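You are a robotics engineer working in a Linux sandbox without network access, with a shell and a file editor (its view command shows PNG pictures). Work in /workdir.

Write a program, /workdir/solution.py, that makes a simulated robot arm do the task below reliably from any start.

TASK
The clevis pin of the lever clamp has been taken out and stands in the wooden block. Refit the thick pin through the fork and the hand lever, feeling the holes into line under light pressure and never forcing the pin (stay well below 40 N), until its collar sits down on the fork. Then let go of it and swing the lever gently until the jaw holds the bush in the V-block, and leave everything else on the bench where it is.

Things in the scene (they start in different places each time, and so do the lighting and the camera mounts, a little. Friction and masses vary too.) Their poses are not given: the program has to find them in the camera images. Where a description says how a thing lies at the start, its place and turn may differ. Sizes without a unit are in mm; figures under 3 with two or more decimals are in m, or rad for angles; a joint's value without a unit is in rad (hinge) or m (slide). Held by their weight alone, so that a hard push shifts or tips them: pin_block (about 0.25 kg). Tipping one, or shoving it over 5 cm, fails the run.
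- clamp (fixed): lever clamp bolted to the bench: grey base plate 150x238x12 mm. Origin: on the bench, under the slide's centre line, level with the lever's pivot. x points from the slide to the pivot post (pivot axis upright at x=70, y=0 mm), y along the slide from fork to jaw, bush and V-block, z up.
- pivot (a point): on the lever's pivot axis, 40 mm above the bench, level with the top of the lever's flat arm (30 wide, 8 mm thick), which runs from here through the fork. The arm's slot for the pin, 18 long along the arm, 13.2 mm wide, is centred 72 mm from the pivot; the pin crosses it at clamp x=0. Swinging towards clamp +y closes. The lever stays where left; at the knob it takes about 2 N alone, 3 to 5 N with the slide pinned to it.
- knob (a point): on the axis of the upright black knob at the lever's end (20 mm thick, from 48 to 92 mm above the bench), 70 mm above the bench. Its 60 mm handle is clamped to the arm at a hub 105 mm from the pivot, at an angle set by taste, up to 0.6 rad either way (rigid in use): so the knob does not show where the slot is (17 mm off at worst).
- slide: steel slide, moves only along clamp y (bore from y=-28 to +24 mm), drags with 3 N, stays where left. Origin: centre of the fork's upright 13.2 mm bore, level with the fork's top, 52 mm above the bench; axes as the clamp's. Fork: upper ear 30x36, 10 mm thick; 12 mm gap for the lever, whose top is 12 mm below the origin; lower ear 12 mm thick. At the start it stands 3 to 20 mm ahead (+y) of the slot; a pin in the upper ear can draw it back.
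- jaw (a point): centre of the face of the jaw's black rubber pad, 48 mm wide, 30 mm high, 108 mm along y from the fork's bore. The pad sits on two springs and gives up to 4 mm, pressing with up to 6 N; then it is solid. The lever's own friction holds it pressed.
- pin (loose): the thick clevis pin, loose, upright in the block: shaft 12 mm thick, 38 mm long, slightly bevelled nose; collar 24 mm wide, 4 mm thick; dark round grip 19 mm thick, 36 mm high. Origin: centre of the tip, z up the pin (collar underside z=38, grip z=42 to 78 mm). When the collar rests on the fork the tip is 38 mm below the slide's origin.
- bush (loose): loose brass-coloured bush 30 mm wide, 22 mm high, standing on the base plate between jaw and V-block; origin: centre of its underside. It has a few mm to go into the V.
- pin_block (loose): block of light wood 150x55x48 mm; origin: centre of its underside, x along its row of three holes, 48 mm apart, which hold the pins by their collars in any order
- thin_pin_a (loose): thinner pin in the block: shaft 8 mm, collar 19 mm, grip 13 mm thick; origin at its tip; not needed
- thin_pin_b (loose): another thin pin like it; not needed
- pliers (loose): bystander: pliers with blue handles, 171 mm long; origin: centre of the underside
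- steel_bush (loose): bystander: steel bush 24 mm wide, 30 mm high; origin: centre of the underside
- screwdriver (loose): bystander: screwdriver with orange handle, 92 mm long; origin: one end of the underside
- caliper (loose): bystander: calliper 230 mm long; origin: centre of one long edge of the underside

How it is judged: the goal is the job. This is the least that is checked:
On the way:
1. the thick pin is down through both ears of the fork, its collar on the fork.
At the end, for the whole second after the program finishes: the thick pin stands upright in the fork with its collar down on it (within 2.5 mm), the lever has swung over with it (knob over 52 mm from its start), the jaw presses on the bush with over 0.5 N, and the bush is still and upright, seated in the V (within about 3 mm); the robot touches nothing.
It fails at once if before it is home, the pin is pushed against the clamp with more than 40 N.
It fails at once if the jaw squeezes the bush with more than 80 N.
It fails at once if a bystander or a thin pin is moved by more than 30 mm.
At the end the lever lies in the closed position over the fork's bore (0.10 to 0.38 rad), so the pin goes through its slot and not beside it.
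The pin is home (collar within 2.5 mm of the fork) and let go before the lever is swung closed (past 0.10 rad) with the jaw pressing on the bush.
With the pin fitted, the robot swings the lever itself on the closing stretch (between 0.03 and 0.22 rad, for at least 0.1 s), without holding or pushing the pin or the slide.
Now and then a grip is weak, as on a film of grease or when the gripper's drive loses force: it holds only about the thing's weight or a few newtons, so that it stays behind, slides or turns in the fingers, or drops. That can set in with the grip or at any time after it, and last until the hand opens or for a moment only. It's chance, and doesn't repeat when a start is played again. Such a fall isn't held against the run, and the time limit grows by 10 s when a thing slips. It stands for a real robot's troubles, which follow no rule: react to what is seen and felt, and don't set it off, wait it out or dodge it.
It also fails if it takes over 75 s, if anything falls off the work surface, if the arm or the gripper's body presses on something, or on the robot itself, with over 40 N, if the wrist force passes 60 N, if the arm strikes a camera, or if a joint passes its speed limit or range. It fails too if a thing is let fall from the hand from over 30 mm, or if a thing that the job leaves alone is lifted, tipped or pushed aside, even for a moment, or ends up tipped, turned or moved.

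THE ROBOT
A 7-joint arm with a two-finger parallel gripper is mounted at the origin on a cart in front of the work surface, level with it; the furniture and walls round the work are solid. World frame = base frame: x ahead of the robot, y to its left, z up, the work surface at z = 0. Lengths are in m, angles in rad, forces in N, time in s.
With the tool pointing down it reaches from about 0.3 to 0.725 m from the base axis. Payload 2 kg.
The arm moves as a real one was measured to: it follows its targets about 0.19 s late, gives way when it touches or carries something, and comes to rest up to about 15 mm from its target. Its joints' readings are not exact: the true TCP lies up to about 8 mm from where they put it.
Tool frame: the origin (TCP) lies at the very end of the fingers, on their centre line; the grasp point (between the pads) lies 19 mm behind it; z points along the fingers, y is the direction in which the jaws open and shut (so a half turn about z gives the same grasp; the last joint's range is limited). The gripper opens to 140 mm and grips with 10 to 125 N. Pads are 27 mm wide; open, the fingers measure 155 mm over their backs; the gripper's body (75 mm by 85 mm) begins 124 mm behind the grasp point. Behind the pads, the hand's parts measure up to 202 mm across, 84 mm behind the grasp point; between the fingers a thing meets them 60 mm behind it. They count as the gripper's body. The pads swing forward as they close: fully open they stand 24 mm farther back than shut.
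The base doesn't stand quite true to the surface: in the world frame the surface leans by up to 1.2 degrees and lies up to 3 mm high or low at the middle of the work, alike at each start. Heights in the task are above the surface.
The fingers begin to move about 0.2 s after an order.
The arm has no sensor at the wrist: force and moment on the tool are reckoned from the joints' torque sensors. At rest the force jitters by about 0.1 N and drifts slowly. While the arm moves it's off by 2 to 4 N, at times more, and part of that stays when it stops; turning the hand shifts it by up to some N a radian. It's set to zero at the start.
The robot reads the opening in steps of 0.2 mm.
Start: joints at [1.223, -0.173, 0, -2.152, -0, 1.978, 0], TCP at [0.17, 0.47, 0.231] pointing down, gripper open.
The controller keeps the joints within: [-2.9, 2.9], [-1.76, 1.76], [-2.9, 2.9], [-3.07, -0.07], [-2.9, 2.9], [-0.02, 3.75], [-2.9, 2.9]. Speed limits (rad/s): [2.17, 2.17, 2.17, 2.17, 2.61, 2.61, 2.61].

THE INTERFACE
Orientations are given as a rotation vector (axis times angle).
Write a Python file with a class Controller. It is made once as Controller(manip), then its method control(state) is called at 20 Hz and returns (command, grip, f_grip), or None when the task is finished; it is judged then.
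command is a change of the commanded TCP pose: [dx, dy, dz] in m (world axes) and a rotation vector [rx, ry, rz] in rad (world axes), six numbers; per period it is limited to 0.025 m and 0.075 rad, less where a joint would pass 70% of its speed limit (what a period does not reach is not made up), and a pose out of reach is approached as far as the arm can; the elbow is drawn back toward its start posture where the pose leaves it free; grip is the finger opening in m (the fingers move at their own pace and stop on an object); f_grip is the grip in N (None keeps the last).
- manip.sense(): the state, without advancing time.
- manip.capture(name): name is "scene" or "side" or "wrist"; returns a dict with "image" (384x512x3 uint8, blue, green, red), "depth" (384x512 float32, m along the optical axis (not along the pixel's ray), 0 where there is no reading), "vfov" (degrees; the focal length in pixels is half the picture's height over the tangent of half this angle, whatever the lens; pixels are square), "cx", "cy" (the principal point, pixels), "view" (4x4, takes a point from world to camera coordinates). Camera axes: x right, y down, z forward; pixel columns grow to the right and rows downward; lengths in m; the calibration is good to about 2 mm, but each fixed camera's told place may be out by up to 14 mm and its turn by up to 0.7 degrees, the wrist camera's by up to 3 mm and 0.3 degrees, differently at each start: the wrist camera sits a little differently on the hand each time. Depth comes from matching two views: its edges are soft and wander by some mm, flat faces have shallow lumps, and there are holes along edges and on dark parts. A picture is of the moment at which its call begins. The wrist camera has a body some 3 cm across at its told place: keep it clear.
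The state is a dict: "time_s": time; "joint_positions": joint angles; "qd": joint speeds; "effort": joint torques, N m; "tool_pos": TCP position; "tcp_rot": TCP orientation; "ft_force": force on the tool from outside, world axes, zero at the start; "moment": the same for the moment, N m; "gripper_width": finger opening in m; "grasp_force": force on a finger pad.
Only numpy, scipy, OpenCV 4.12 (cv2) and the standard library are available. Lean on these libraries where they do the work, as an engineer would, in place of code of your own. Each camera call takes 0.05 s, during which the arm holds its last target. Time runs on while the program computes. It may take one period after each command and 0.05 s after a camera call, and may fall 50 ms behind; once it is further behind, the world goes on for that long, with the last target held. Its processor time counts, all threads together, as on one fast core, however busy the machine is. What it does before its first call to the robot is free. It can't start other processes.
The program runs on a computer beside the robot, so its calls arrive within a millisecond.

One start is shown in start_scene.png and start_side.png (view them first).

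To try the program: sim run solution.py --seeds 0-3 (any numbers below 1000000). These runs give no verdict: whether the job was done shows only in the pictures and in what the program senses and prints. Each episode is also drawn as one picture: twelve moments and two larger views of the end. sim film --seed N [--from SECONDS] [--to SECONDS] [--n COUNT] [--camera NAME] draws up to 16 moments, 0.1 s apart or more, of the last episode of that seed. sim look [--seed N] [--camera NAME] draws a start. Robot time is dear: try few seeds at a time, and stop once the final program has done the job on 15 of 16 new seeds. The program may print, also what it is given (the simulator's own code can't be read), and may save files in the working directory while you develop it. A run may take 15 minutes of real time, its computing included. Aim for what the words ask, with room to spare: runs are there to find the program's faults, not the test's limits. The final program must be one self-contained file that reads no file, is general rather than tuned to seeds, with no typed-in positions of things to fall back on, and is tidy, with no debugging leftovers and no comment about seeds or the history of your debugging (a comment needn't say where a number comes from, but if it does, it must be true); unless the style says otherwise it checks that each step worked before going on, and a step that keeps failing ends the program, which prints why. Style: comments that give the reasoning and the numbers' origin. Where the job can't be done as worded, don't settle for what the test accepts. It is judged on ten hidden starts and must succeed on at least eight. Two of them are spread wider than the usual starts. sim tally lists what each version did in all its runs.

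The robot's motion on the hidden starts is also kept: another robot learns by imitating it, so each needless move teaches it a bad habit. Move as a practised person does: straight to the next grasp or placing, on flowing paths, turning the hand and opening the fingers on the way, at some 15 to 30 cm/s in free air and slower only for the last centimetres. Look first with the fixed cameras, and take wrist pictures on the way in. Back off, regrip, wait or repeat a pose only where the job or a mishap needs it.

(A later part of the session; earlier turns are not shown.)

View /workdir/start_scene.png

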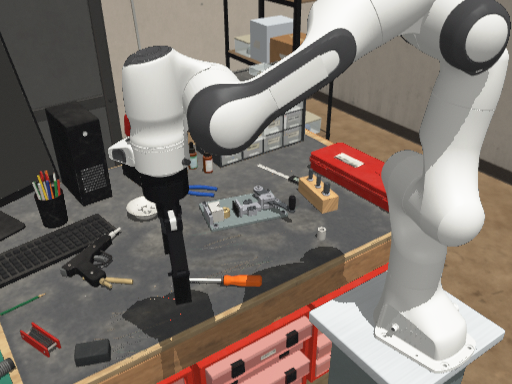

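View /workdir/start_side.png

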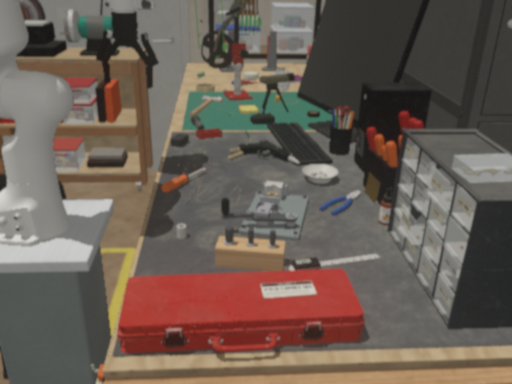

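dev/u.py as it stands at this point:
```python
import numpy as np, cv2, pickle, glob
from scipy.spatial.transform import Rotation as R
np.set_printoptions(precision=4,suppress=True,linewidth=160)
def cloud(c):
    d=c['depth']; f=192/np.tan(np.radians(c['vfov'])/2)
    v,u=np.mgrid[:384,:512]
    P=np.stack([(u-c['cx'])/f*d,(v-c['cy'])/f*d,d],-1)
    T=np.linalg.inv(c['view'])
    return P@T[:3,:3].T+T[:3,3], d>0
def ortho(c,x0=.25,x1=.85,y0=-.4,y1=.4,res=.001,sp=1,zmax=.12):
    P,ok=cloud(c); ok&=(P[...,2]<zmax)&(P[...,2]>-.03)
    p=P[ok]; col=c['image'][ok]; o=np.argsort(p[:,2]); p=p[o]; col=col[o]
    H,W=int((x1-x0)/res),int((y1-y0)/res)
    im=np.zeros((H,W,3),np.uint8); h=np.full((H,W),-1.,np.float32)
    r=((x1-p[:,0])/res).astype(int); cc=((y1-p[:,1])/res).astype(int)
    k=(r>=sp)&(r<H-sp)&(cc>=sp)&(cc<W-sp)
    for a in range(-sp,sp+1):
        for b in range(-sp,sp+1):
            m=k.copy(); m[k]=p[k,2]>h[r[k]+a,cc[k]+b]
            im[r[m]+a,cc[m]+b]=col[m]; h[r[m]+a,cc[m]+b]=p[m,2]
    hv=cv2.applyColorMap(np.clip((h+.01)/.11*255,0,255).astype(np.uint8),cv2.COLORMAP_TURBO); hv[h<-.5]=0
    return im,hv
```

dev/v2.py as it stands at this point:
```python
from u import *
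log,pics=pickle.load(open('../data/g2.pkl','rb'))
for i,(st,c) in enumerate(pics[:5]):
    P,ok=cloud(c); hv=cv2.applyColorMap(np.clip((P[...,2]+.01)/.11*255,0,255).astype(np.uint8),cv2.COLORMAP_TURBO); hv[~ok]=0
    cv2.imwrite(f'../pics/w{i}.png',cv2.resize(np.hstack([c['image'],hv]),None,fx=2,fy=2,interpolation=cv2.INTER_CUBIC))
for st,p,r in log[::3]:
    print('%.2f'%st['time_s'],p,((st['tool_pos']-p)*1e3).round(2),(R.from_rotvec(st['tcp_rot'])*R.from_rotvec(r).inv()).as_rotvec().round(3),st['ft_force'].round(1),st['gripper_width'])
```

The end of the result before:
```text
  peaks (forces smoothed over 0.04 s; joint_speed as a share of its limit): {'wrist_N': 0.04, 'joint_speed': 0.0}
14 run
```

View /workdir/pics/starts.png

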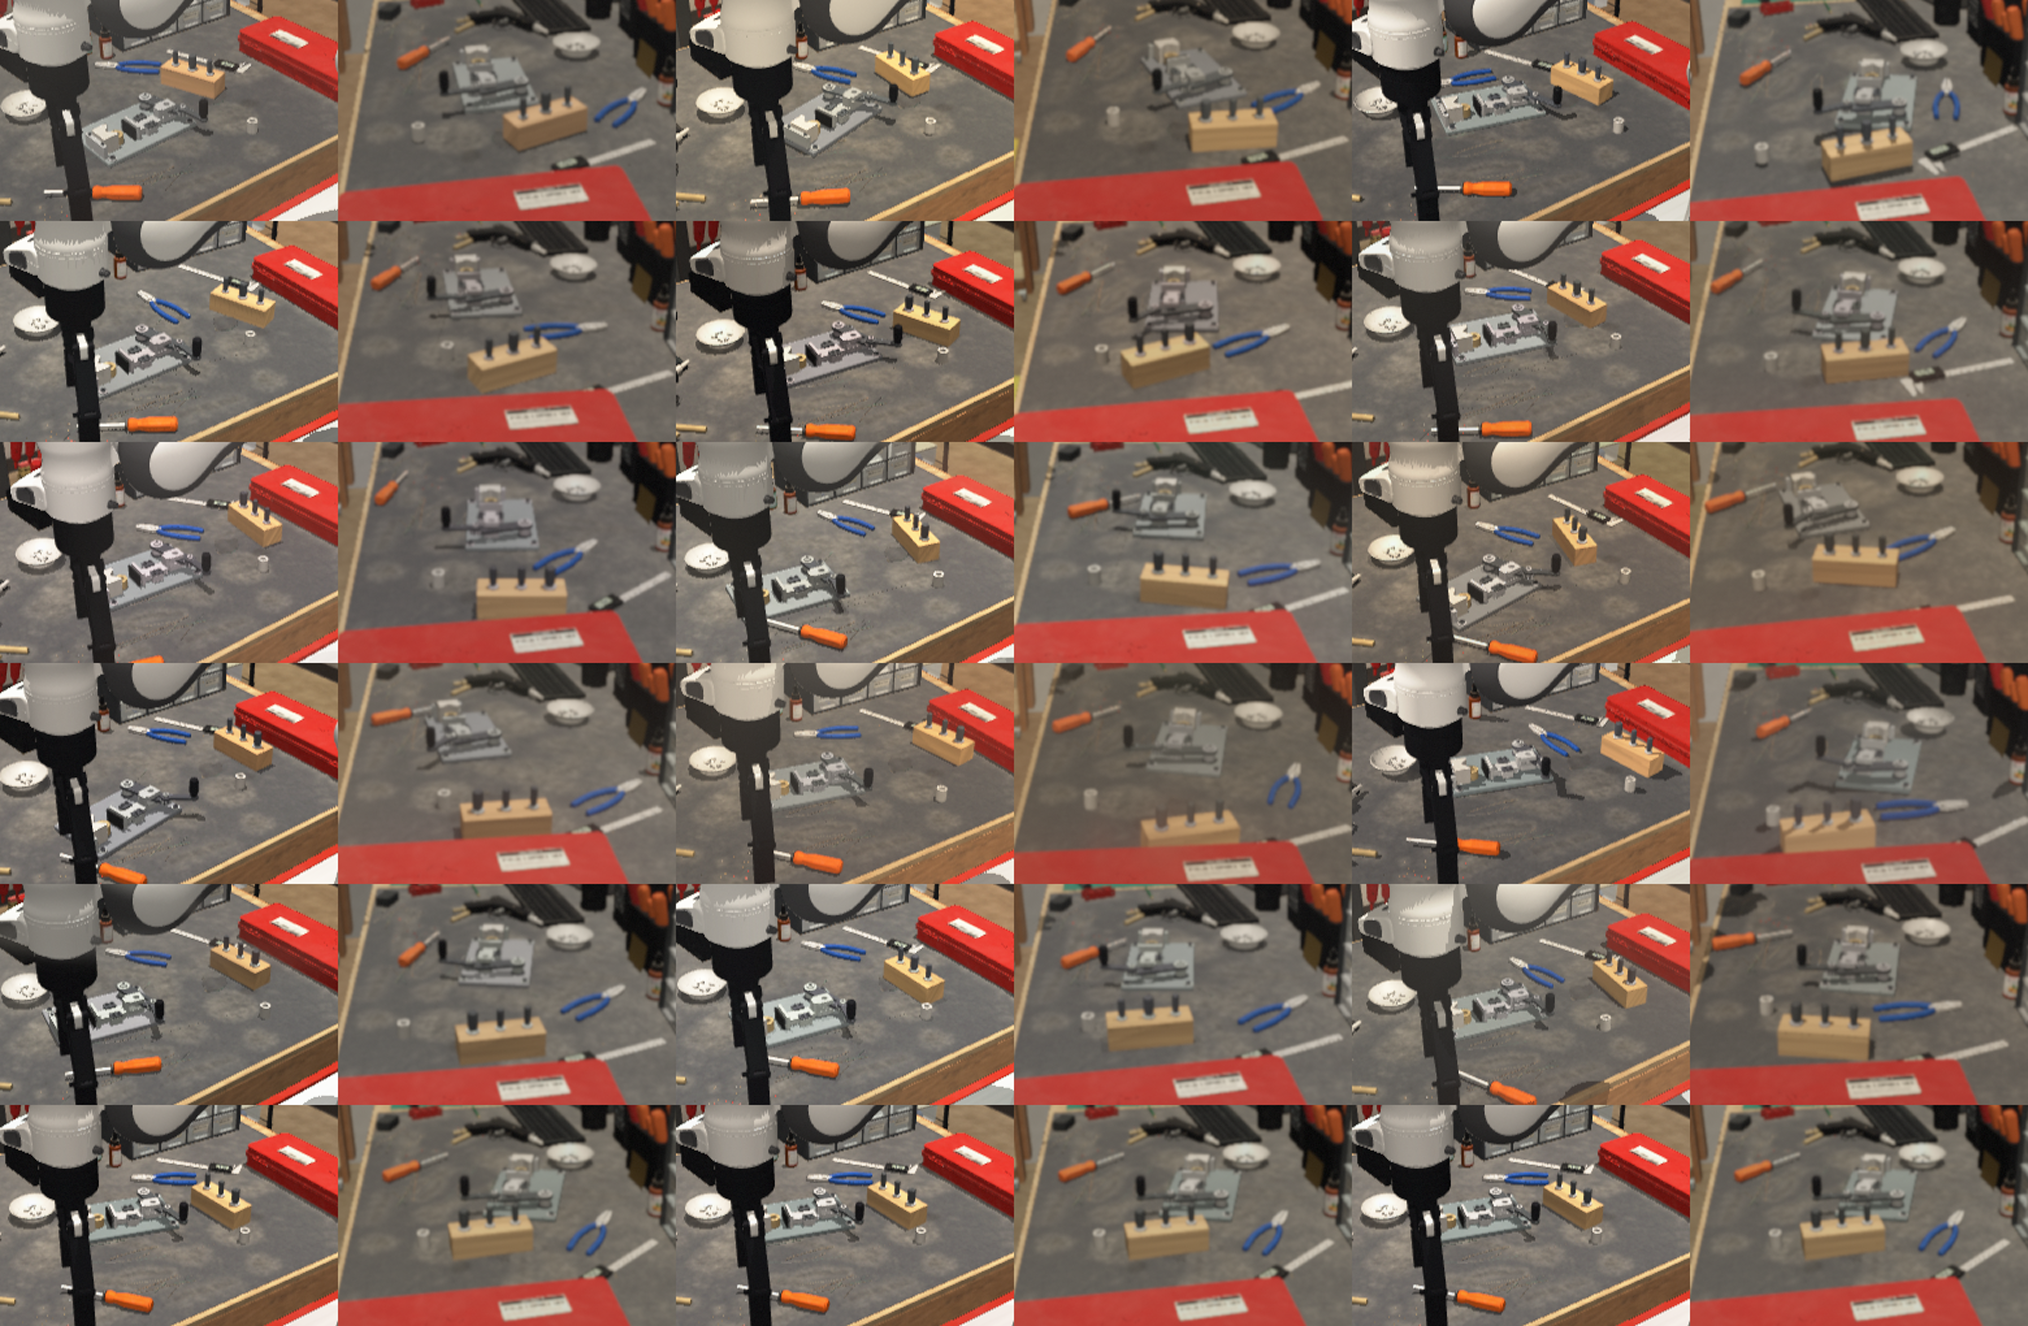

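```bash
cd /workdir/dev; cat > v4.py <<'E'
from u import *
from scipy.optimize import least_squares
log,pics=pickle.load(open('../data/g2.pkl','rb'))
def plane(c):
    P,ok=cloud(c); p=P[ok&(abs(P[...,2])<.025)&(P[...,0]>.35)][::7]
    A=np.c_[p[:,:2]-[.5,0],np.ones(len(p))]; k=np.ones(len(p),bool)
    for t in (.008,.004,.002,.002):
        w=np.linalg.lstsq(A[k],p[k,2],rcond=None)[0]; k=abs(A@w-p[:,2])<t
    return w,np.std((A@w-p[:,2])[k])
def ray(c,u,v,h,w):
    T=np.linalg.inv(c['view']); f=192/np.tan(np.radians(c['vfov'])/2)
    d=T[:3,:3]@[(u-c['cx'])/f,(v-c['cy'])/f,1]; o=T[:3,3]
    n=np.array([-w[0],-w[1],1]); t=(h+w[2]-.5*w[0]-n@o)/(n@d); return o+t*d
if __name__=='__main__':
  for st,c in pics[:6]: print(plane(c))
  for i,(bore,piv,v) in {3:((610,434),(735,475),(797,110)),2:((384,353),(246,376),None),4:((776,329),(757,453),None),1:((453,503),(478,609),None)}.items():
    c=pics[i][1]; w,_=plane(c)
    b=ray(c,bore[0]/2-.25,bore[1]/2-.25,.052,w); p=ray(c,piv[0]/2-.25,piv[1]/2-.25,.043,w)
    print(i,b,p,np.linalg.norm(b-p))
    if v: vv=ray(c,v[0]/2,v[1]/2,.048,w); yaw=np.arctan2(*(vv-b)[[1,0]])-np.pi/2; print(yaw)
    n=np.array([-w[0],-w[1],1]); n/=np.linalg.norm(n); ex=np.array([np.cos(yaw),np.sin(yaw),0]); ex-=n*(n@ex); ex/=np.linalg.norm(ex); ey=np.cross(n,ex)
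    o=p-.07*ex-.043*n
    print('bore',(b-o)@np.c_[ex,ey,n])
    P,ok=cloud(c); Q=((P-o)@np.c_[ex,ey,n])*1e3
    from scipy.interpolate import griddata
    k=ok&(Q[...,2]<100)
    X,Y=np.meshgrid(np.arange(-110,110,.25),np.arange(200,-70,-.25))
    H=griddata(Q[k][:,:2],Q[k][:,2],(X,Y),'nearest').astype(np.float32)
    W=o+(X[...,None]*ex+Y[...,None]*ey+H[...,None]*n)/1e3
    C=W@c['view'][:3,:3].T+c['view'][:3,3]; f=192/np.tan(np.radians(c['vfov'])/2)
    im=cv2.remap(c['image'],(C[...,0]/C[...,2]*f+c['cx']).astype(np.float32),(C[...,1]/C[...,2]*f+c['cy']).astype(np.float32),cv2.INTER_LINEAR)
    hv=cv2.applyColorMap(np.clip(H/70*255,0,255).astype(np.uint8),cv2.COLORMAP_TURBO)
    for I in (im,hv):
        for x in range(-100,110,20): cv2.line(I,((x+110)*4,0),((x+110)*4,1080),(255,0,255),1); cv2.putText(I,str(x),((x+110)*4,12),0,.45,(255,255,255))
        for y in range(-60,200,20): cv2.line(I,(0,(200-y)*4),(880,(200-y)*4),(255,0,255),1); cv2.putText(I,str(y),(0,(200-y)*4),0,.45,(255,255,255))
    cv2.imwrite(f'../pics/m{i}.png',np.hstack([im,hv]))
    if i==3:
        print(np.arange(-48,92,4)); 
        np.set_printoptions(linewidth=250,threshold=99999)
        for y in range(196,-64,-4): print('%4d'%y,' '.join('%2d'%round(H[(200-y)*4,(x+110)*4]) for x in range(-48,92,4)))
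E
python3 v4.py
```

View /workdir/pics/m3.png

View /workdir/pics/m2.png

```text
(array([-0.0017, -0.0207,  0.0108]), np.float64(0.0008175288408699447))
(array([-0.0029, -0.0186,  0.0099]), np.float64(0.0007276577158634915))
(array([-0.0016, -0.013 ,  0.0095]), np.float64(0.000736401504756124))
(array([-0.0087, -0.0183,  0.0089]), np.float64(0.0007237583495908621))
(array([-0.0071, -0.0205,  0.0066]), np.float64(0.0007534938554144587))
(array([-0.0072, -0.0205,  0.0066]), np.float64(0.0007412398063567747))
3 [0.5317 0.0497 0.0597] [0.6009 0.0595 0.0499] 0.07065847573718599
0.029391553248220514
bore [ 0.0004 -0.0079  0.052 ]
[-48 -44 -40 -36 -32 -28 -24 -20 -16 -12  -8  -4   0   4   8  12  16  20  24  28  32  36  40  44  48  52  56  60  64  68  72  76  80  84  88]
 196 -2  0  0  0 13 12 12 14 16  9 12 15 16 12 15 14 18 13 13 18 16 16 10 15  5 -1  1  0 -1  0  0  1 -1 -1  0
 192  0  0  0  2 20 19 21 24 16 21 25 25 18 22 23 21 26 26 24 21 25 16 15 15  7  1  0  2  0 -2  1  1  1  0  2
 188  1  2  2 11 28 28 27 30 32 31 34 29 31 32 33 32 31 33 31 31 30 34 15 12  6  6  8  7  4  6  6  6  5  5  8
 184  8  9  9 34 36 37 38 37 38 38 36 38 39 39 37 37 37 39 41 40 39 33 24 10 12 11 11 10 12 12 11 10 13 10 11
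 180 11 10 11 40 42 44 43 41 41 41 43 42 40 43 42 41 41 44 45 41 38 26 11 11 11 12 11 11 11 10 11 13 13 13 12
 176 13 14 12 40 41 45 46 43 45 46 47 46 45 45 47 47 46 48 44 41 24 15 12 12 10 11 11  9 13 10 11 12 13 16 17
 172 16 15 15 11 11 36 51 50 52 50 51 52 51 51 51 51 51 50 46 35 23 14 12 11 11 11 10 11 12 11 12 12 17 15 16
 168 18 16 14 11 10 12 51 51 51 50 50 51 51 50 51 51 50 49 43 34 26 16 10 10 12 11  9 12 11 11 11 13 16 16 16
 164 16 17 12 11 11 12 51 50 50 51 51 50 50 51 51 52 51 50 42 36 24 16 11 11 11 11 10 10  9 10 10 10 10 13 11
 160 13 12 11 12 11 11 52 52 51 51 51 51 51 51 51 51 50 51 44 32 22 17 12 12 12 11 12 11 10 11 12 12 11 11 13
 156 12 12 11 12 10 11 51 52 52 50 49 51 52 50 51 50 50 50 46 40 25 19 11 12 11 10 10 10  9 11 12 12 12 11 11
 152 10 11 11 11 10 11 52 51 51 51 51 38 34 51 52 51 51 51 42 30 25 20 11 11 11 11 11 11 12 10 11 12 11 10 11
 148 10 12  9 11 11 11 51 50 51 50 36 14 16 37 51 50 51 51 46 34 24 14 10 10 11 11 11 11 11 12 12 12 11 11 13
 144 10 11 10 10 11 11 51 51 50 27 17 27 29 27 25 51 50 49 44 30 11 11 11 10 10 11 11 10 11 12 11 10 10 12 11
 140 11 11 12 10 11 12 51 53 33 14 34 34 32 33 30 27 50 42 12 12 11 11 10 11 12 11 12 10 12 11 12 11 10 11 11
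 136 10 12 11 11 11 10 10 11 13 33 34 33 24 34 33 26 18 11 12 11 10 11 10 10 11 12 12 11 12 11 11 10 12 10 12
 132 10 10 12 11 11 11 11 11 29 34 26 15 11 12 34 28 21 13 11 11 11 11 12 11 11 12 13 11  9 10 11 11 12 12 12
 128 11 12 10 11 12 13 13 12 34 33 24 16 12 11 33 32 23 12 10 10 11 12 11 12 11 11 12 12 11 11 12  9 12 13 12
 124 12 11 11 11 12 11 11 12 33 32 32 24 18 28 33 29 19 12 11 10 10 11 12 11 11 10 11 11 11 10 10 12 13 11 10
 120 12 11 12 12 11 11 10 11 12 33 31 32 32 34 33 19 12 13 11 12 12 12 10 11 11 10 12 10 11 11 12 11 11 12 11
 116 13 11 10 10 12 10 11 12 11 13 33 33 34 33 13 12 10 11 12 10 11 11 11 12  9 10 11 10 11 11 12 13 11 12 11
 112 11 12 11 10 13 10 11 11 11 13 11 11 11 10 11 11 11 11 12 11 11 11 10 11 10 11 11 11 11 12 11 11 11 11 11
 108 11 11 11 10 10 12 11 10 12 12 10 11 10 10 11 12 10 11 11 12 12 10 11 11 10 11 11 11 11 10 11 10 12 10 12
 104 11 10 13 10 12 12 10 11 13 11 12 12 12 12 14 12 15 16 14 12 12 11 12 10 11 11 11 11 11 10 10 11 12 12 10
 100 10 11 12 10 11 11 12 27 31 29 24 30 30 32 30 31 30 32 26 29 24 13 10 10 11 10 11 12 11 12 11 11 10 10 11
  96 11 10 10 12 12 10 23 41 42 43 44 42 43 43 44 44 44 44 37 25 13 12 10  9 11 11 10 10 12 12 10 12 12 10 11
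  92 11 10 10 10 12 10 11 20 37 28 22 33 25 22 23 27 34 25 28 31 20 15 12 12 11 11 10 11 10  9 10 10 11 11 11
  88 11 10 10 11 10 11 26 45 43 41 43 39 43 41 44 45 45 46 44 32 29 20 11 10 10 12 10 11 11 11 11 12 12 11 11
  84 11 12 11 10 10 11 47 46 44 44 47 45 45 46 45 46 45 47 42 30 14 12 11 10 12 10 11 11 12 11 11 11 10 10 12
  80 11 12 10 11 12 12 12 12 14 27 27 27 30 28 28 27 22 13 11 11 10 10 11 11 11 11 10 13 12 12 11 10 11 13 12
  76 11 11 10 12 11 10 10 10 18 29 27 28 28 28 29 28 22 12 11 11 12 11 11 11 10 12 11 11 12 12 12 11 11 11 12
  72 11 10 10 11 11 11 11 12 25 28 29 28 27 27 28 28 24 14 10 11 12 11 12 12 12 11 11 11 11 11 11 13 12 11 11
  68 11 11 11 11  9 11 11 12 15 28 28 28 28 28 27 28 23 15 11 11 11 11 11 10 11 10 10 11 11 11 11 10 11 11 11
  64 10 10 11 10 11 10 26 22 26 29 28 28 28 28 28 29 28 20 27 24 21 13 11 11 12 10 11 10 11 12 11 11 10 11 11
  60 11  9 12 11 12 14 34 35 35 34 28 28 28 29 28 34 35 36 35 30 20 13 10 11 11 12 11 11 11 10 12 11 11 11 11
  56 10 10 11 11 12 13 35 37 35 33 28 29 27 28 26 33 33 38 38 32 21 13 11 11 10 10 10 10 11 12 10 11 12 11 11
  52 12 11 12 11 11 14 34 34 35 34 28 28 26 27 26 34 33 34 36 30 21 14 11 10 11 11 11 11 11 10 11 11 11 12 11
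  48 11 11 13 10 11 14 34 35 33 32 28 27 28 28 27 34 33 36 36 29 21 14 12 11 11 10 10 12 11 12 10 10 11 10 10
  44 11 11 11 10 11 13 37 39 34 34 28 28 27 27 27 34 34 37 36 31 20 14 11 11 10 11 10 11 12 12 10 10 10 10 12
  40 10 12 12 10  9 12 33 35 33 35 28 27 27 28 28 35 31 33 32 29 21 14 12 10 12 11 11 12  9 11 10 11 11  9 10
  36 11 11 11 11 11 12 21 20 25 28 28 28 27 28 28 29 26 16 13 15 12 13 12 12 11 10 12 11 11 10 11 11 10 11 11
  32 11 11 10 11 12 12 11 11 10 27 28 28 27 28 28 28 25 17 12 12 11 10 12 10 11 11 10 10 11 10 13 12 10 10 12
  28 12 11 11 12 12 12 10 11 10 29 28 29 28 28 28 27 26 14 12 10 11 12 12 11 11 13 12 11 11 12 11 10 11 12 12
  24 12 11 10 12 12 12 10 11 12 27 28 28 27 27 28 29 25 16 11 11 11 11 10 11 10 13 12 11 10 13 11 10 11 10 12
  20 11 11 10 10 10 11 10 10 11 28 31 50 47 46 32 28 23 17 12 11 11 11  9 11 12 12 12 12 10 11 11 11 12 10 12
  16 11 12 10 11 11 12 10 11 11 13 51 51 51 50 52 44 38 21 14 11 10 11 12 10 11 11 12 12 11 12 12 12 12 12 12
  12 10 11 11 13 12 12 11 11 12 46 51 51 51 51 51 50 40 23 17 12 12 11 11 12 11 11 11 13 13 40 40 18 34 26 17
   8 13 11 10 11 12 12 11 12 11 51 51 52 51 51 50 52 48 37 29 13 10 11 11 10 10 38 11 40 41 41 41 41 40 38 29
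   4 10 12 12 11 11 11 10 10 11 33 51 51 51 52 50 52 49 41 29 21 12 38 40 21 18 40 39 40 40 46 45 45 41 39 33
   0 11 12 11 11 11 11 10 11  9 31 52 51 51 51 51 51 48 42 38 24 39 39 39 40 38 38 41 40 45 46 46 46 43 40 35
  -4 11 12 11 11 11 10 11 10 10 33 51 50 47 48 52 50 51 41 39 39 39 38 40 39 40 39 40 40 44 44 44 44 42 39 35
  -8 10 12 11 10 11 12 12 11 11 29 51 48 43 39 49 51 50 43 38 38 40 38 39 39 39 38 38 41 40 44 44 44 41 38 30
 -12 10 88 11 11 11 11 11 10 11 50 52 48 40 40 44 52 50 42 39 41 39 40 39 39 39 39 39 39 40 41 41 40 39 33 33
 -16 12 10 11 12 69 12 10 38 16 50 51 51 44 48 35 51 50 43 37 39 39 39 39 40 39 40 38 39 39 39 37 35 34 32 25
 -20 12 11 13 11 29 10 40 39 39 50 51 50 50 51 50 51 50 41 40 39 39 40 38 40 38 37 36 33 33 30 28 28 24 23 23
 -24 12 11 12 11 12 63 47 42 40 48 47 46 47 48 47 48 48 43 40 38 39 37 36 36 34 30 26 29 22 21 17 20 16 15 13
 -28 42 11 47 50 12 59 75 48 40 39 41 37 39 41 40 40 40 40 39 39 37 31 32 24 27 23 25 17 15 16 12 12 11 11 11
 -32 47 11 46 62 77 77 54 50 42 55 39 38 39 39 39 40 39 38 55 31 33 27 81 21 14 13 12 11 11 10 11 11 11 12 14
 -36 47 47 45 47 79 79 54 43 43 41 40 40 40 38 37 33 35 31 45 26 21 19 13 12 13 11 11 11 12 11 12 12 12 13 16
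 -40 46 45 46 44 49 72 72 47 41 39 40 37 35 34 30 28 29 23 18 35 11 12 12 12 11 11 12 10 10 12 11 10 11 15 16
 -44 37 38 38 38 40 43 51 51 41 39 37 37 33 25 25 20 15 13 13 11 11 11 11 12 11 26 11 12 10 11 10 11 11 12 14
 -48 31 26 26 26 22 51 51 51 48 39 37 15 15 15 15 12 11 10 10 11 11 11 11 13 11 16 12 12 11 11 10 10 11 11 11
 -52 21 21 20 12 10  9 48 40 40 40 15 15 15 11 11  9  8 37  6  4  5  7  7 10 16 12 13 12 10  7 14  4  3  5  2
 -56  8  6  9  7  4  7 24 22 22 19 19 15 11  7  7  2  2  1  1  0 -1  2  2  2 16 12 12 12  7  7  3  2  3  0  0
 -60  4  3  0  0  1  1  4 19 19  9  9 11  7  7  3  0  0 -1  1 -1  1  0  0  2  2 12 12 12  7  3  3  1 10  5  0
2 [0.5275 0.0519 0.0608] [0.5972 0.0643 0.0515] 0.07140713749927119
bore [-0.0001 -0.0105  0.052 ]
4 [0.5323 0.0501 0.0574] [0.6013 0.0596 0.0477] 0.07029094349512509
bore [ 0.0007 -0.0077  0.052 ]
1 [0.532  0.0521 0.0608] [0.6007 0.0628 0.0514] 0.07012970637335934
bore [ 0.001  -0.0089  0.052 ]
```

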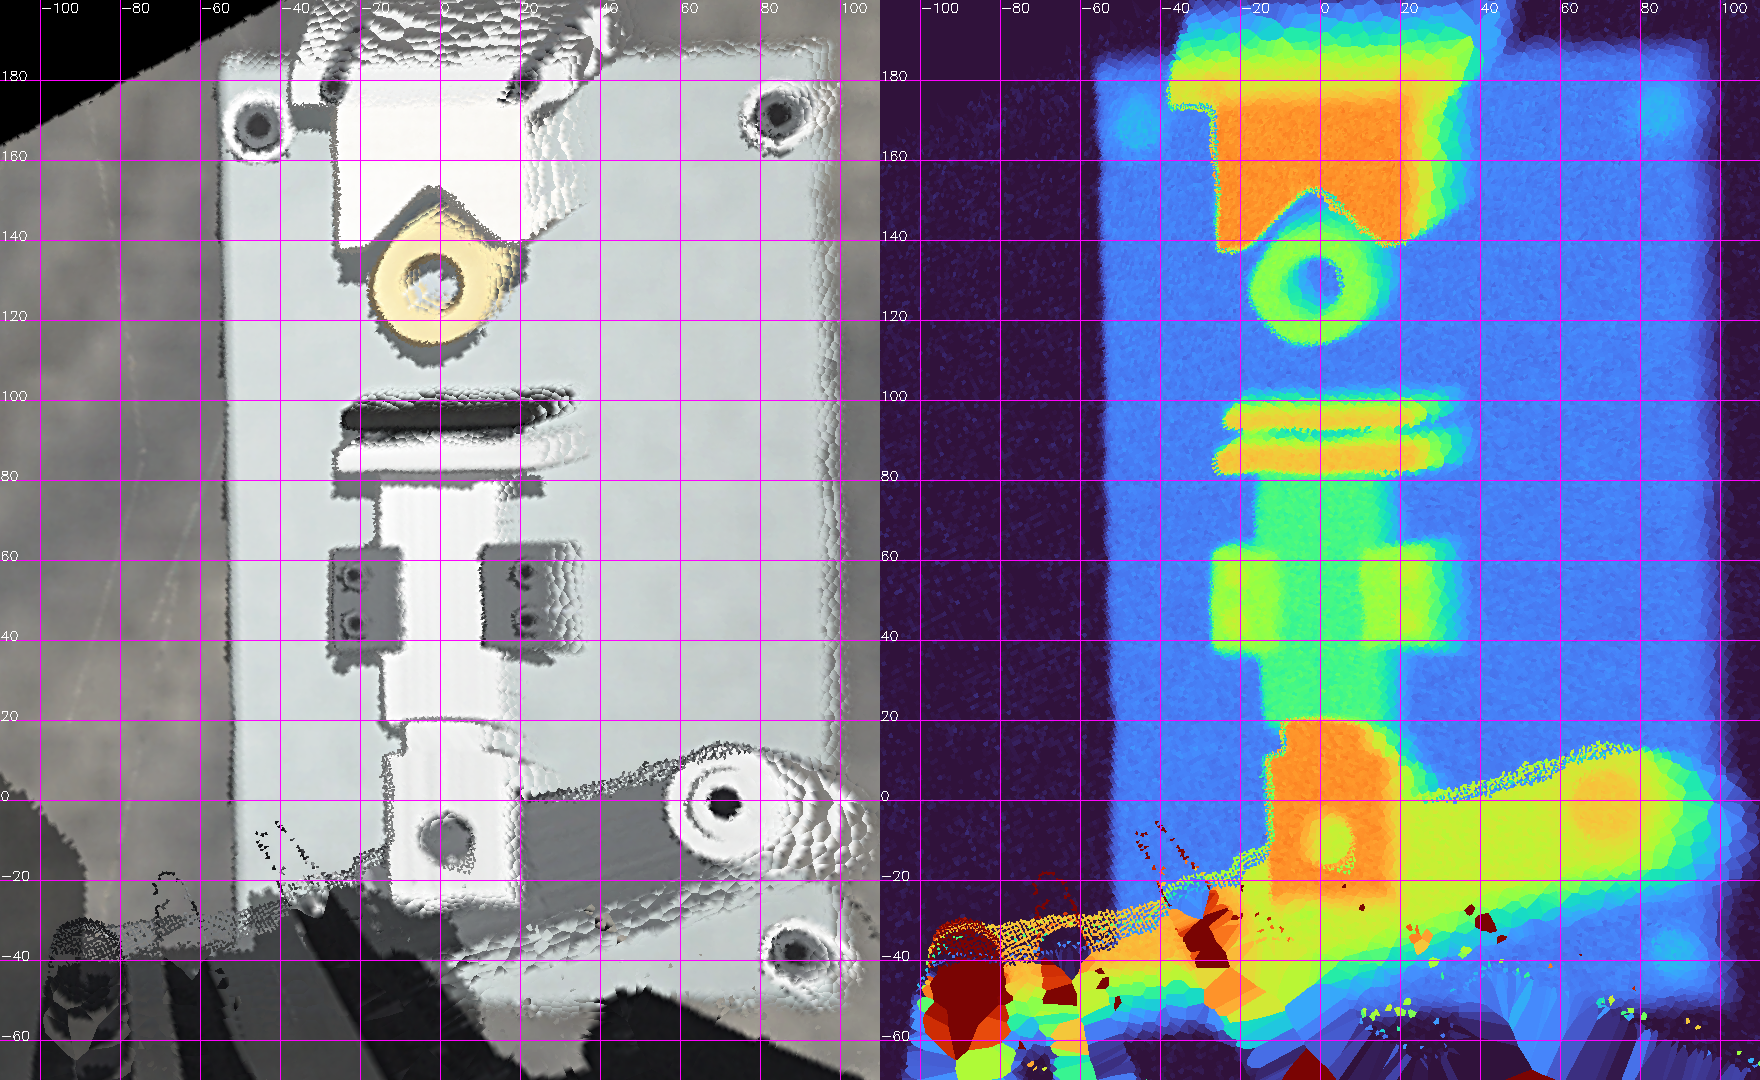

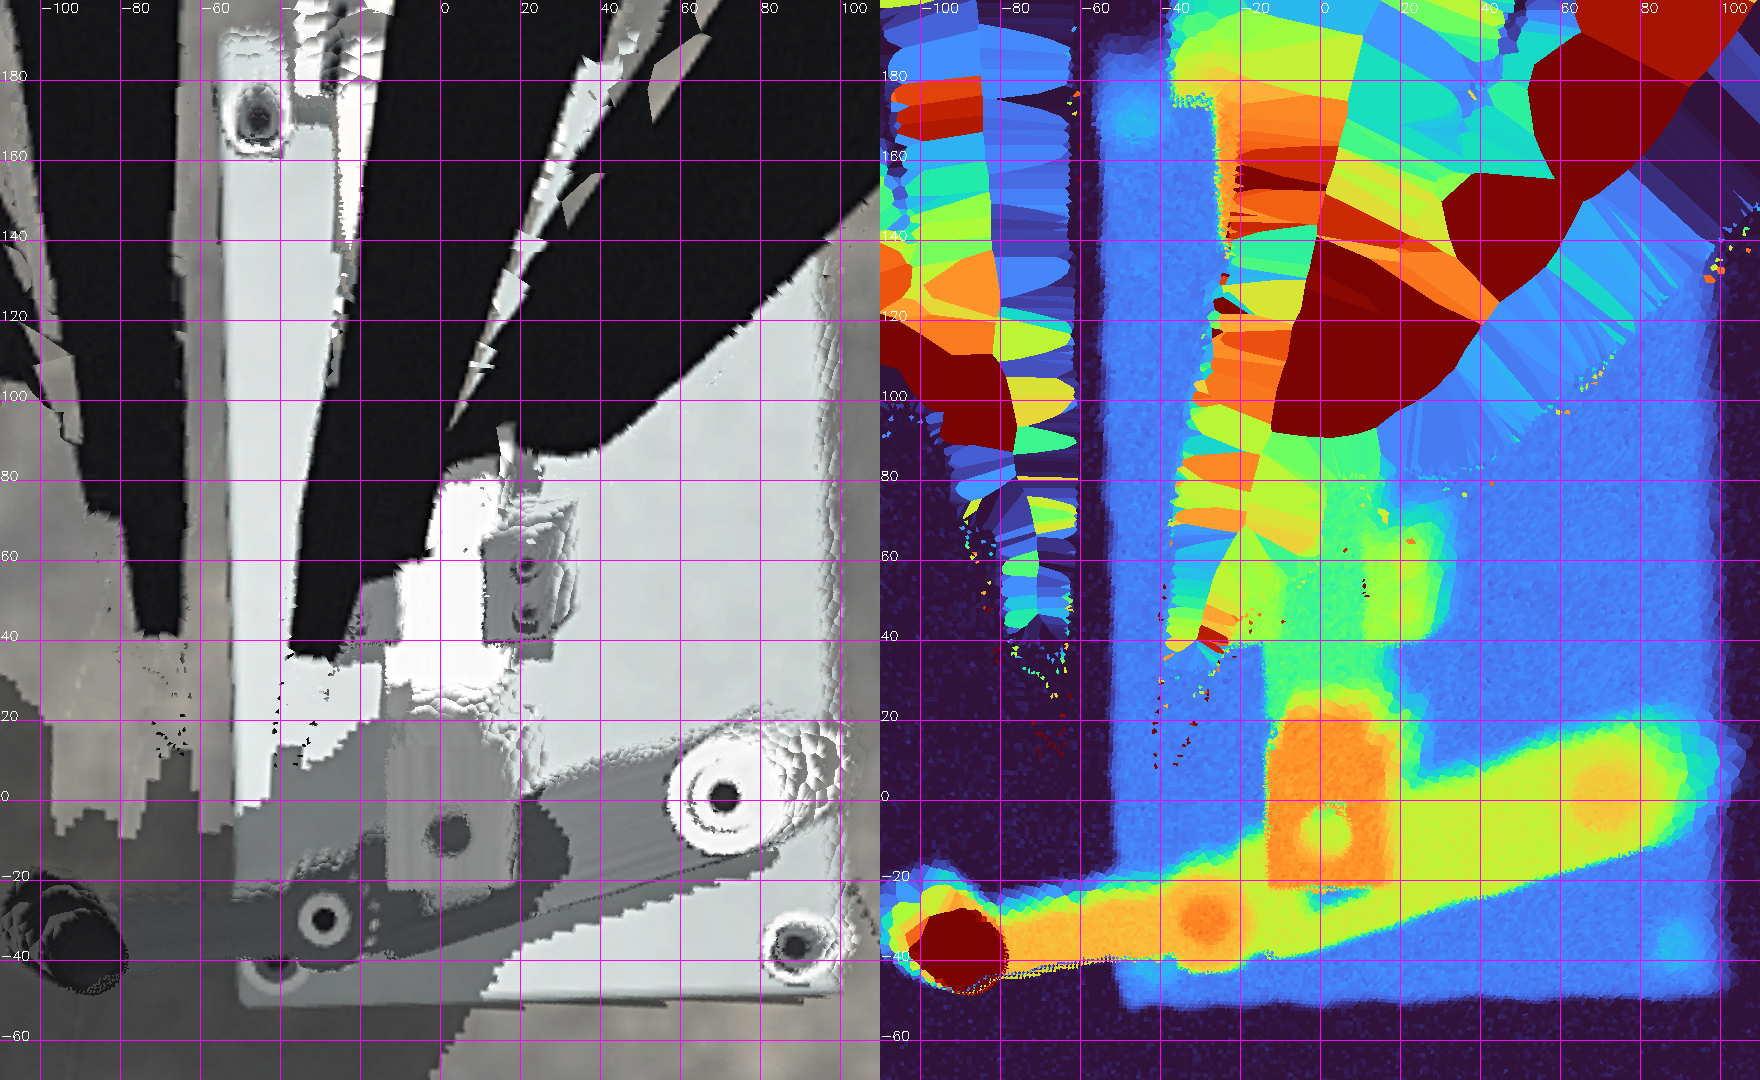

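```bash
cd /workdir/dev; cat > kin.py <<'E'
from u import *
DH=[(0,.333,0),(0,0,-np.pi/2),(0,.316,np.pi/2),(.0825,0,np.pi/2),(-.0825,.384,-np.pi/2),(0,0,np.pi/2),(.088,0,np.pi/2)]
def fk(q,tool=np.eye(4)):
    T=np.eye(4); zs=[];os=[]
    for (a,d,al),t in zip(DH,q):
        ca,sa,c,s=np.cos(al),np.sin(al),np.cos(t),np.sin(t)
        T=T@np.array([[c,-s,0,a],[s*ca,c*ca,-sa,-d*sa],[s*sa,c*sa,ca,d*ca],[0,0,0,1]]); zs.append(T[:3,2]); os.append(T[:3,3])
    T=T@tool
    J=np.array([np.r_[np.cross(z,T[:3,3]-o),z] for z,o in zip(zs,os)]).T
    return T,J
def pose(p,r):
    T=np.eye(4);T[:3,:3]=R.from_rotvec(r).as_matrix();T[:3,3]=p;return T
if __name__=='__main__':
    log,pics=pickle.load(open('../data/g2.pkl','rb'))
    for k in (0,60,200):
        st=log[k][0]; tool=np.linalg.inv(fk(st['joint_positions'])[0])@pose(st['tool_pos'],st['tcp_rot']); print(tool)
    for st,c in pics[:3]: print(np.linalg.inv(c['view']@pose(st['tool_pos'],st['tcp_rot'])))
    for st,p,r in log[:165:2]:
        q=st['joint_positions']; T,J=fk(q,tool); e=np.r_[p-T[:3,3],(R.from_rotvec(r)*R.from_rotvec(st['tcp_rot']).inv()).as_rotvec()]
        print('%.2f'%st['time_s'],q.round(3),(st['qd']).round(2),(np.linalg.pinv(J)@e*1e3).round(0))
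E
python3 kin.py
```

```text
[[ 1.      0.     -0.      0.    ]
 [-0.      1.     -0.     -0.    ]
 [ 0.      0.      1.      0.3509]
 [ 0.      0.      0.      1.    ]]
[[ 1.      0.     -0.     -0.    ]
 [-0.      1.     -0.     -0.    ]
 [ 0.      0.      1.      0.3509]
 [ 0.      0.      0.      1.    ]]
[[ 1.      0.      0.      0.    ]
 [-0.      1.     -0.     -0.    ]
 [-0.      0.      1.      0.3509]
 [ 0.      0.      0.      1.    ]]
[[ 0.0005  0.9675  0.2529 -0.0831]
 [-1.      0.0006 -0.0004 -0.007 ]
 [-0.0006 -0.2529  0.9675 -0.2235]
 [ 0.      0.      0.      1.    ]]
[[ 0.0005  0.9675  0.2529 -0.0831]
 [-1.      0.0006 -0.0004 -0.007 ]
 [-0.0006 -0.2529  0.9675 -0.2235]
 [ 0.      0.      0.      1.    ]]
[[ 0.0005  0.9675  0.2529 -0.0831]
 [-1.      0.0006 -0.0004 -0.007 ]
 [-0.0006 -0.2529  0.9675 -0.2235]
 [ 0.      0.      0.      1.    ]]
0.00 [ 1.223 -0.174  0.    -2.153 -0.     1.978  0.   ] [-0. -0. -0.  0.  0.  0.  0.] [-0. -0. -0. -0. -0. -0. -0.]
0.10 [ 1.223 -0.174 -0.    -2.153  0.     1.978 -0.   ] [ 0. -0.  0. -0.  0. -0. -0.] [-0. -0. -0. -0. -0.  0.  0.]
0.20 [ 1.223 -0.174 -0.    -2.153 -0.     1.979 -0.   ] [ 0.  0. -0. -0.  0.  0.  0.] [-2. -3. -2. -4. -0.  0.  2.]
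0.30 [ 1.223 -0.174 -0.    -2.154  0.     1.979  0.   ] [-0. -0. -0. -0.  0. -0.  0.] [ -6. -10.  -6. -11.  -1.   1.   6.]
0.40 [ 1.223 -0.174 -0.002 -2.155 -0.     1.979  0.   ] [-0.01  0.   -0.04 -0.02  0.    0.    0.01] [-13. -22. -11. -24.  -3.   2.  13.]
0.50 [ 1.22  -0.174 -0.007 -2.157 -0.     1.978  0.003] [-0.05 -0.   -0.07 -0.04  0.   -0.    0.05] [-21. -40. -18. -41.  -5.   4.  21.]
0.60 [ 1.212 -0.176 -0.016 -2.164  0.     1.979  0.009] [-0.11 -0.06 -0.1  -0.09 -0.    0.    0.07] [-29. -60. -24. -59.  -9.   7.  29.]
0.70 [ 1.198 -0.186 -0.027 -2.176  0.     1.979  0.017] [-0.17 -0.13 -0.14 -0.16 -0.   -0.    0.1 ] [-38. -78. -31. -76. -14.   9.  38.]
0.80 [ 1.178 -0.202 -0.043 -2.195 -0.001  1.979  0.028] [-0.23 -0.2  -0.18 -0.21 -0.03 -0.    0.12] [-46. -90. -36. -87. -21.  11.  46.]
0.90 [ 1.153 -0.225 -0.062 -2.218 -0.006  1.979  0.042] [-0.29 -0.25 -0.21 -0.25 -0.07 -0.    0.15] [-55. -96. -41. -92. -26.  11.  53.]
1.00 [ 1.121 -0.251 -0.084 -2.244 -0.014  1.979  0.058] [-0.35 -0.27 -0.24 -0.26 -0.09 -0.    0.17] [-64. -94. -46. -91. -30.  11.  58.]
1.10 [ 1.083 -0.278 -0.11  -2.269 -0.025  1.979  0.075] [-0.4  -0.26 -0.27 -0.24 -0.11 -0.    0.17] [-72. -87. -50. -82. -34.  11.  61.]
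1.20 [ 1.04  -0.302 -0.138 -2.292 -0.037  1.979  0.092] [-0.46 -0.22 -0.29 -0.2  -0.13 -0.    0.17] [-78. -73. -54. -68. -36.  10.  62.]
1.30 [ 0.992 -0.32  -0.167 -2.309 -0.049  1.979  0.109] [-0.5  -0.15 -0.3  -0.14 -0.13 -0.    0.17] [-81. -55. -56. -50. -37.  11.  62.]
1.40 [ 0.941 -0.332 -0.197 -2.319 -0.061  1.979  0.125] [-0.52 -0.07 -0.3  -0.06 -0.12  0.    0.16] [-82. -33. -57. -29. -36.  12.  61.]
1.50 [ 0.889 -0.335 -0.227 -2.321 -0.072  1.979  0.14 ] [-0.52  0.   -0.29 -0.   -0.09  0.    0.14] [-78. -10. -56.  -8. -32.  15.  58.]
1.60 [ 0.838 -0.335 -0.255 -2.321 -0.079  1.98   0.154] [-0.5   0.01 -0.28  0.   -0.06  0.04  0.14] [-72.  16. -54.  17. -27.  16.  55.]
1.70 [ 0.79  -0.332 -0.281 -2.318 -0.084  1.985  0.168] [-0.47  0.07 -0.25  0.07 -0.03  0.05  0.13] [-63.  44. -51.  43. -21.  15.  50.]
1.80 [ 0.745 -0.319 -0.304 -2.306 -0.085  1.99   0.179] [-0.43  0.17 -0.21  0.17  0.    0.05  0.11] [-53.  65. -46.  61. -14.  13.  46.]
1.90 [ 0.704 -0.298 -0.322 -2.285 -0.085  1.994  0.19 ] [-0.38  0.25 -0.16  0.24 -0.    0.03  0.11] [-42.  75. -40.  70.  -6.  11.  41.]
2.00 [ 0.669 -0.271 -0.336 -2.26  -0.085  1.997  0.201] [-0.33  0.29 -0.11  0.26 -0.    0.02  0.1 ] [-32.  75. -34.  71.   4.   8.  35.]
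2.10 [ 0.638 -0.242 -0.345 -2.234 -0.085  1.999  0.21 ] [-0.29  0.28 -0.06  0.25 -0.    0.01  0.09] [-23.  68. -28.  66.  13.   7.  28.]
2.20 [ 0.612 -0.215 -0.349 -2.21  -0.084  1.999  0.219] [-0.24  0.25 -0.01  0.22  0.01 -0.    0.07] [-15.  56. -21.  56.  20.   5.  22.]
2.30 [ 0.59  -0.192 -0.349 -2.189 -0.081  1.999  0.224] [-0.18  0.2  -0.    0.18  0.04  0.    0.04] [ -9.  42. -14.  45.  22.   5.  16.]
2.40 [ 0.575 -0.175 -0.349 -2.174 -0.076  1.999  0.227] [-0.12  0.14  0.    0.13  0.05  0.    0.02] [-4. 29. -8. 33. 20.  4. 13.]
2.50 [ 0.564 -0.164 -0.348 -2.164 -0.072  1.999  0.228] [-0.1   0.08  0.03  0.07  0.03  0.    0.  ] [-0. 19. -3. 24. 17.  4. 12.]
2.60 [ 0.554 -0.158 -0.341 -2.159 -0.069  1.999  0.228] [-0.11  0.04  0.09  0.03  0.03 -0.    0.  ] [ 1. 13. -1. 19. 16.  4. 10.]
2.70 [ 0.543 -0.156 -0.331 -2.157 -0.067  1.999  0.229] [-0.1   0.01  0.11  0.01  0.02  0.    0.01] [ 1. 12. -1. 17. 15.  4.  8.]
2.80 [ 0.533 -0.156 -0.32  -2.157 -0.065  1.999  0.229] [-0.1   0.    0.11  0.    0.02 -0.    0.  ] [ 1. 12. -2. 16. 15.  4.  7.]
2.90 [ 0.522 -0.156 -0.309 -2.157 -0.063  1.999  0.229] [-0.1   0.    0.1   0.    0.01 -0.    0.  ] [ 0. 12. -2. 16. 15.  4.  5.]
3.00 [ 0.512 -0.156 -0.299 -2.157 -0.062  1.999  0.229] [-0.11  0.    0.1   0.    0.01  0.   -0.  ] [ 0. 13. -3. 16. 15.  4.  4.]
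3.10 [ 0.501 -0.155 -0.289 -2.157 -0.06   1.999  0.229] [-0.1   0.    0.1   0.    0.02  0.    0.  ] [ 0. 13. -3. 16. 15.  4.  3.]
3.20 [ 0.491 -0.155 -0.279 -2.157 -0.059  1.999  0.229] [-0.1   0.    0.09  0.    0.01 -0.   -0.  ] [ 0. 13. -3. 16. 16.  4.  2.]
3.30 [ 0.482 -0.154 -0.27  -2.157 -0.058  1.999  0.229] [-0.09  0.01  0.09  0.    0.01  0.    0.  ] [ 0. 13. -3. 16. 16.  4.  1.]
3.40 [ 0.472 -0.154 -0.261 -2.157 -0.056  1.999  0.229] [-0.09  0.    0.09 -0.    0.01  0.    0.  ] [ 0. 13. -3. 16. 16.  4. -1.]
3.50 [ 0.463 -0.154 -0.252 -2.157 -0.055  1.999  0.229] [-0.09  0.    0.08  0.    0.01  0.    0.  ] [ 0. 12. -3. 16. 16.  4. -2.]
3.84 [ 0.446 -0.153 -0.236 -2.157 -0.053  1.999  0.229] [-0.01  0.    0.01 -0.    0.   -0.    0.  ] [ 0. 12. -3. 14. 16.  7. -4.]
3.94 [ 0.443 -0.153 -0.233 -2.157 -0.052  1.999  0.229] [-0.05  0.    0.04  0.    0.01  0.   -0.  ] [-0. 12. -4.  1. 16. 20. -5.]
4.04 [ 0.438 -0.151 -0.228 -2.157 -0.052  1.999  0.229] [-0.07  0.03  0.06 -0.    0.01  0.02 -0.  ] [ -2.  10.  -6. -27.  15.  47.  -8.]
4.14 [ 0.43  -0.147 -0.222 -2.162 -0.051  2.008  0.229] [-0.08  0.05  0.05 -0.12  0.01  0.17 -0.  ] [ -4.   7.  -9. -61.  13.  79. -12.]
4.24 [ 0.421 -0.141 -0.217 -2.182 -0.05   2.034  0.229] [-0.09  0.06  0.04 -0.27  0.    0.33  0.  ] [ -5.   5. -11. -86.  13. 102. -18.]
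4.34 [ 0.411 -0.134 -0.214 -2.215 -0.05   2.073  0.229] [-0.1   0.09  0.03 -0.38  0.    0.44 -0.02] [ -6.   6. -12. -94.  14. 111. -25.]
4.44 [ 0.401 -0.124 -0.211 -2.255 -0.05   2.12   0.225] [-0.1   0.11  0.03 -0.41  0.01  0.49 -0.05] [ -5.   7. -12. -85.  16. 106. -28.]
4.54 [ 0.391 -0.113 -0.208 -2.294 -0.049  2.168  0.219] [-0.1   0.12  0.03 -0.36  0.01  0.45 -0.06] [ -4.   6. -10. -65.  18.  87. -28.]
4.64 [ 0.381 -0.102 -0.205 -2.326 -0.047  2.208  0.214] [-0.09  0.1   0.04 -0.27  0.01  0.34 -0.05] [ -2.   1.  -7. -41.  19.  61. -26.]
4.74 [ 0.372 -0.094 -0.2   -2.347 -0.046  2.234  0.21 ] [-0.08  0.06  0.05 -0.15  0.01  0.19 -0.03] [ -0.  -4.  -5. -20.  19.  37. -24.]
4.84 [ 0.365 -0.091 -0.195 -2.357 -0.045  2.247  0.208] [-0.07  0.01  0.06 -0.06  0.01  0.07 -0.01] [  0.  -7.  -4. -10.  19.  24. -23.]
4.94 [ 0.359 -0.091 -0.189 -2.359 -0.044  2.25   0.207] [-0.06  0.    0.06  0.    0.01  0.02 -0.  ] [  1.  -7.  -4.  -8.  19.  21. -23.]
5.04 [ 0.353 -0.091 -0.182 -2.359 -0.043  2.252  0.206] [-0.06  0.    0.06  0.    0.01  0.01 -0.  ] [  0.  -7.  -4.  -8.  19.  20. -23.]
5.14 [ 0.347 -0.091 -0.177 -2.359 -0.042  2.252  0.206] [-0.06 -0.    0.06  0.    0.01  0.   -0.  ] [  0.  -7.  -4.  -8.  19.  19. -24.]
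5.24 [ 0.342 -0.091 -0.171 -2.359 -0.041  2.252  0.206] [-0.05  0.    0.05 -0.    0.01 -0.   -0.01] [  0.  -7.  -4.  -8.  19.  19. -24.]
5.34 [ 0.336 -0.091 -0.165 -2.359 -0.041  2.252  0.205] [-0.05 -0.    0.05 -0.    0.01 -0.   -0.01] [  0.  -7.  -4.  -8.  19.  19. -24.]
5.44 [ 0.331 -0.091 -0.16  -2.359 -0.04   2.252  0.205] [-0.05  0.    0.05  0.    0.01  0.   -0.01] [  0.  -7.  -4.  -8.  19.  19. -24.]
5.54 [ 0.326 -0.091 -0.155 -2.359 -0.039  2.252  0.204] [-0.05  0.    0.05 -0.    0.01 -0.   -0.  ] [  0.  -6.  -4.  -8.  19.  19. -24.]
5.64 [ 0.321 -0.091 -0.15  -2.359 -0.039  2.252  0.204] [-0.05  0.    0.05  0.    0.01  0.   -0.  ] [  0.  -6.  -4.  -8.  19.  19. -24.]
5.74 [ 0.316 -0.091 -0.146 -2.359 -0.038  2.252  0.203] [-0.05 -0.    0.05  0.    0.01  0.   -0.  ] [  0.  -6.  -4.  -8.  19.  19. -24.]
5.89 [ 0.31  -0.091 -0.139 -2.359 -0.037  2.252  0.203] [-0.03  0.    0.03 -0.    0.   -0.   -0.  ] [  0.  -6.  -4.  -8.  19.  19. -25.]
5.99 [ 0.306 -0.091 -0.136 -2.359 -0.037  2.252  0.201] [-0.03 -0.    0.03  0.    0.   -0.   -0.03] [  1.  -6.  -5.  -8.  19.  20. -36.]
6.09 [ 0.303 -0.091 -0.133 -2.359 -0.037  2.252  0.196] [-0.03  0.    0.04  0.    0.   -0.   -0.1 ] [  2.  -6.  -6.  -9.  18.  20. -58.]
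6.19 [ 0.3   -0.091 -0.129 -2.359 -0.036  2.252  0.179] [-0.03  0.    0.03 -0.    0.    0.   -0.24] [  3.  -6.  -7.  -9.  18.  22. -91.]
6.29 [ 0.297 -0.091 -0.127 -2.359 -0.036  2.252  0.146] [-0.02 -0.    0.02  0.    0.    0.   -0.42] [   5.   -5.   -8.  -10.   17.   23. -129.]
6.39 [ 0.296 -0.091 -0.125 -2.359 -0.036  2.253  0.094] [-0.01 -0.    0.01  0.    0.    0.   -0.63] [   7.   -5.  -10.  -11.   17.   25. -170.]
6.49 [ 0.295 -0.091 -0.125 -2.359 -0.035  2.253  0.02 ] [-0.    0.    0.   -0.    0.    0.01 -0.84] [   9.   -4.  -12.  -12.   16.   27. -209.]
6.59 [ 0.295 -0.091 -0.125 -2.36  -0.035  2.254 -0.074] [ 0.    0.    0.   -0.01  0.    0.01 -1.04] [  10.   -3.  -13.  -13.   15.   28. -243.]
6.69 [ 0.295 -0.091 -0.125 -2.361 -0.034  2.256 -0.187] [ 0.    0.    0.   -0.01  0.01  0.02 -1.21] [  11.   -1.  -14.  -13.   14.   29. -271.]
6.79 [ 0.295 -0.091 -0.125 -2.363 -0.034  2.258 -0.314] [-0.   -0.    0.   -0.02  0.01  0.02 -1.33] [  12.   -0.  -15.  -13.   14.   30. -289.]
6.89 [ 0.295 -0.091 -0.125 -2.364 -0.033  2.26  -0.452] [ 0.    0.   -0.   -0.02  0.01  0.02 -1.41] [  13.    1.  -15.  -12.   13.   30. -298.]
6.99 [ 0.295 -0.09  -0.125 -2.366 -0.032  2.262 -0.595] [ 0.    0.01 -0.   -0.02  0.01  0.02 -1.44] [  12.    3.  -15.  -11.   13.   30. -295.]
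7.09 [ 0.295 -0.09  -0.125 -2.367 -0.031  2.264 -0.738] [-0.    0.01  0.   -0.01  0.01  0.02 -1.4 ] [  12.    3.  -15.  -10.   12.   30. -282.]
7.19 [ 0.295 -0.088 -0.125 -2.369 -0.031  2.266 -0.875] [-0.    0.01  0.   -0.01  0.01  0.02 -1.32] [  10.    3.  -13.  -10.   12.   30. -259.]
7.29 [ 0.295 -0.087 -0.125 -2.369 -0.03   2.268 -1.   ] [-0.    0.02  0.   -0.01  0.01  0.02 -1.18] [   9.    3.  -12.  -10.   12.   29. -228.]
7.39 [ 0.295 -0.085 -0.125 -2.37  -0.029  2.269 -1.11 ] [-0.    0.01  0.   -0.    0.01  0.01 -1.  ] [   7.    2.  -10.   -9.   12.   28. -191.]
7.49 [ 0.295 -0.084 -0.125 -2.37  -0.029  2.271 -1.201] [-0.    0.01  0.   -0.    0.    0.01 -0.8 ] [   5.    2.   -9.   -9.   12.   28. -150.]
7.59 [ 0.295 -0.083 -0.125 -2.37  -0.029  2.271 -1.27 ] [-0.    0.01 -0.    0.    0.    0.01 -0.59] [   3.    2.   -7.   -8.   13.   27. -109.]
7.69 [ 0.295 -0.083 -0.125 -2.371 -0.028  2.272 -1.319] [ 0.    0.01  0.    0.    0.    0.   -0.38] [  2.   1.  -6.  -8.  13.  27. -73.]
7.79 [ 0.295 -0.082 -0.125 -2.371 -0.028  2.272 -1.348] [-0.    0.   -0.   -0.    0.    0.   -0.21] [  1.   1.  -5.  -8.  13.  26. -45.]
7.89 [ 0.294 -0.082 -0.125 -2.371 -0.028  2.272 -1.363] [-0.01 -0.    0.    0.   -0.    0.   -0.1 ] [  0.   1.  -4.  -8.  13.  26. -31.]
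7.99 [ 0.293 -0.082 -0.124 -2.371 -0.028  2.272 -1.37 ] [-0.03  0.    0.02  0.    0.   -0.   -0.04] [  0.   1.  -3.  -8.  14.  26. -24.]
8.09 [ 0.29  -0.082 -0.121 -2.371 -0.028  2.272 -1.373] [-0.03 -0.    0.03 -0.    0.    0.   -0.02] [  0.   1.  -3.  -8.  14.  26. -22.]
8.19 [ 0.286 -0.082 -0.118 -2.371 -0.027  2.272 -1.374] [-0.04  0.    0.03  0.    0.   -0.   -0.01] [  0.   1.  -3.  -8.  14.  26. -21.]
8.29 [ 0.283 -0.082 -0.114 -2.371 -0.027  2.272 -1.375] [-0.03  0.    0.04  0.    0.   -0.   -0.  ] [  0.   1.  -3.  -8.  14.  26. -20.]
8.39 [ 0.279 -0.082 -0.111 -2.371 -0.027  2.272 -1.375] [-0.03 -0.    0.03  0.    0.   -0.   -0.  ] [  0.   1.  -3.  -8.  14.  26. -20.]
8.49 [ 0.276 -0.082 -0.108 -2.371 -0.026  2.272 -1.375] [-0.03  0.    0.03  0.    0.   -0.   -0.  ] [  0.   1.  -3.  -8.  14.  26. -20.]
```

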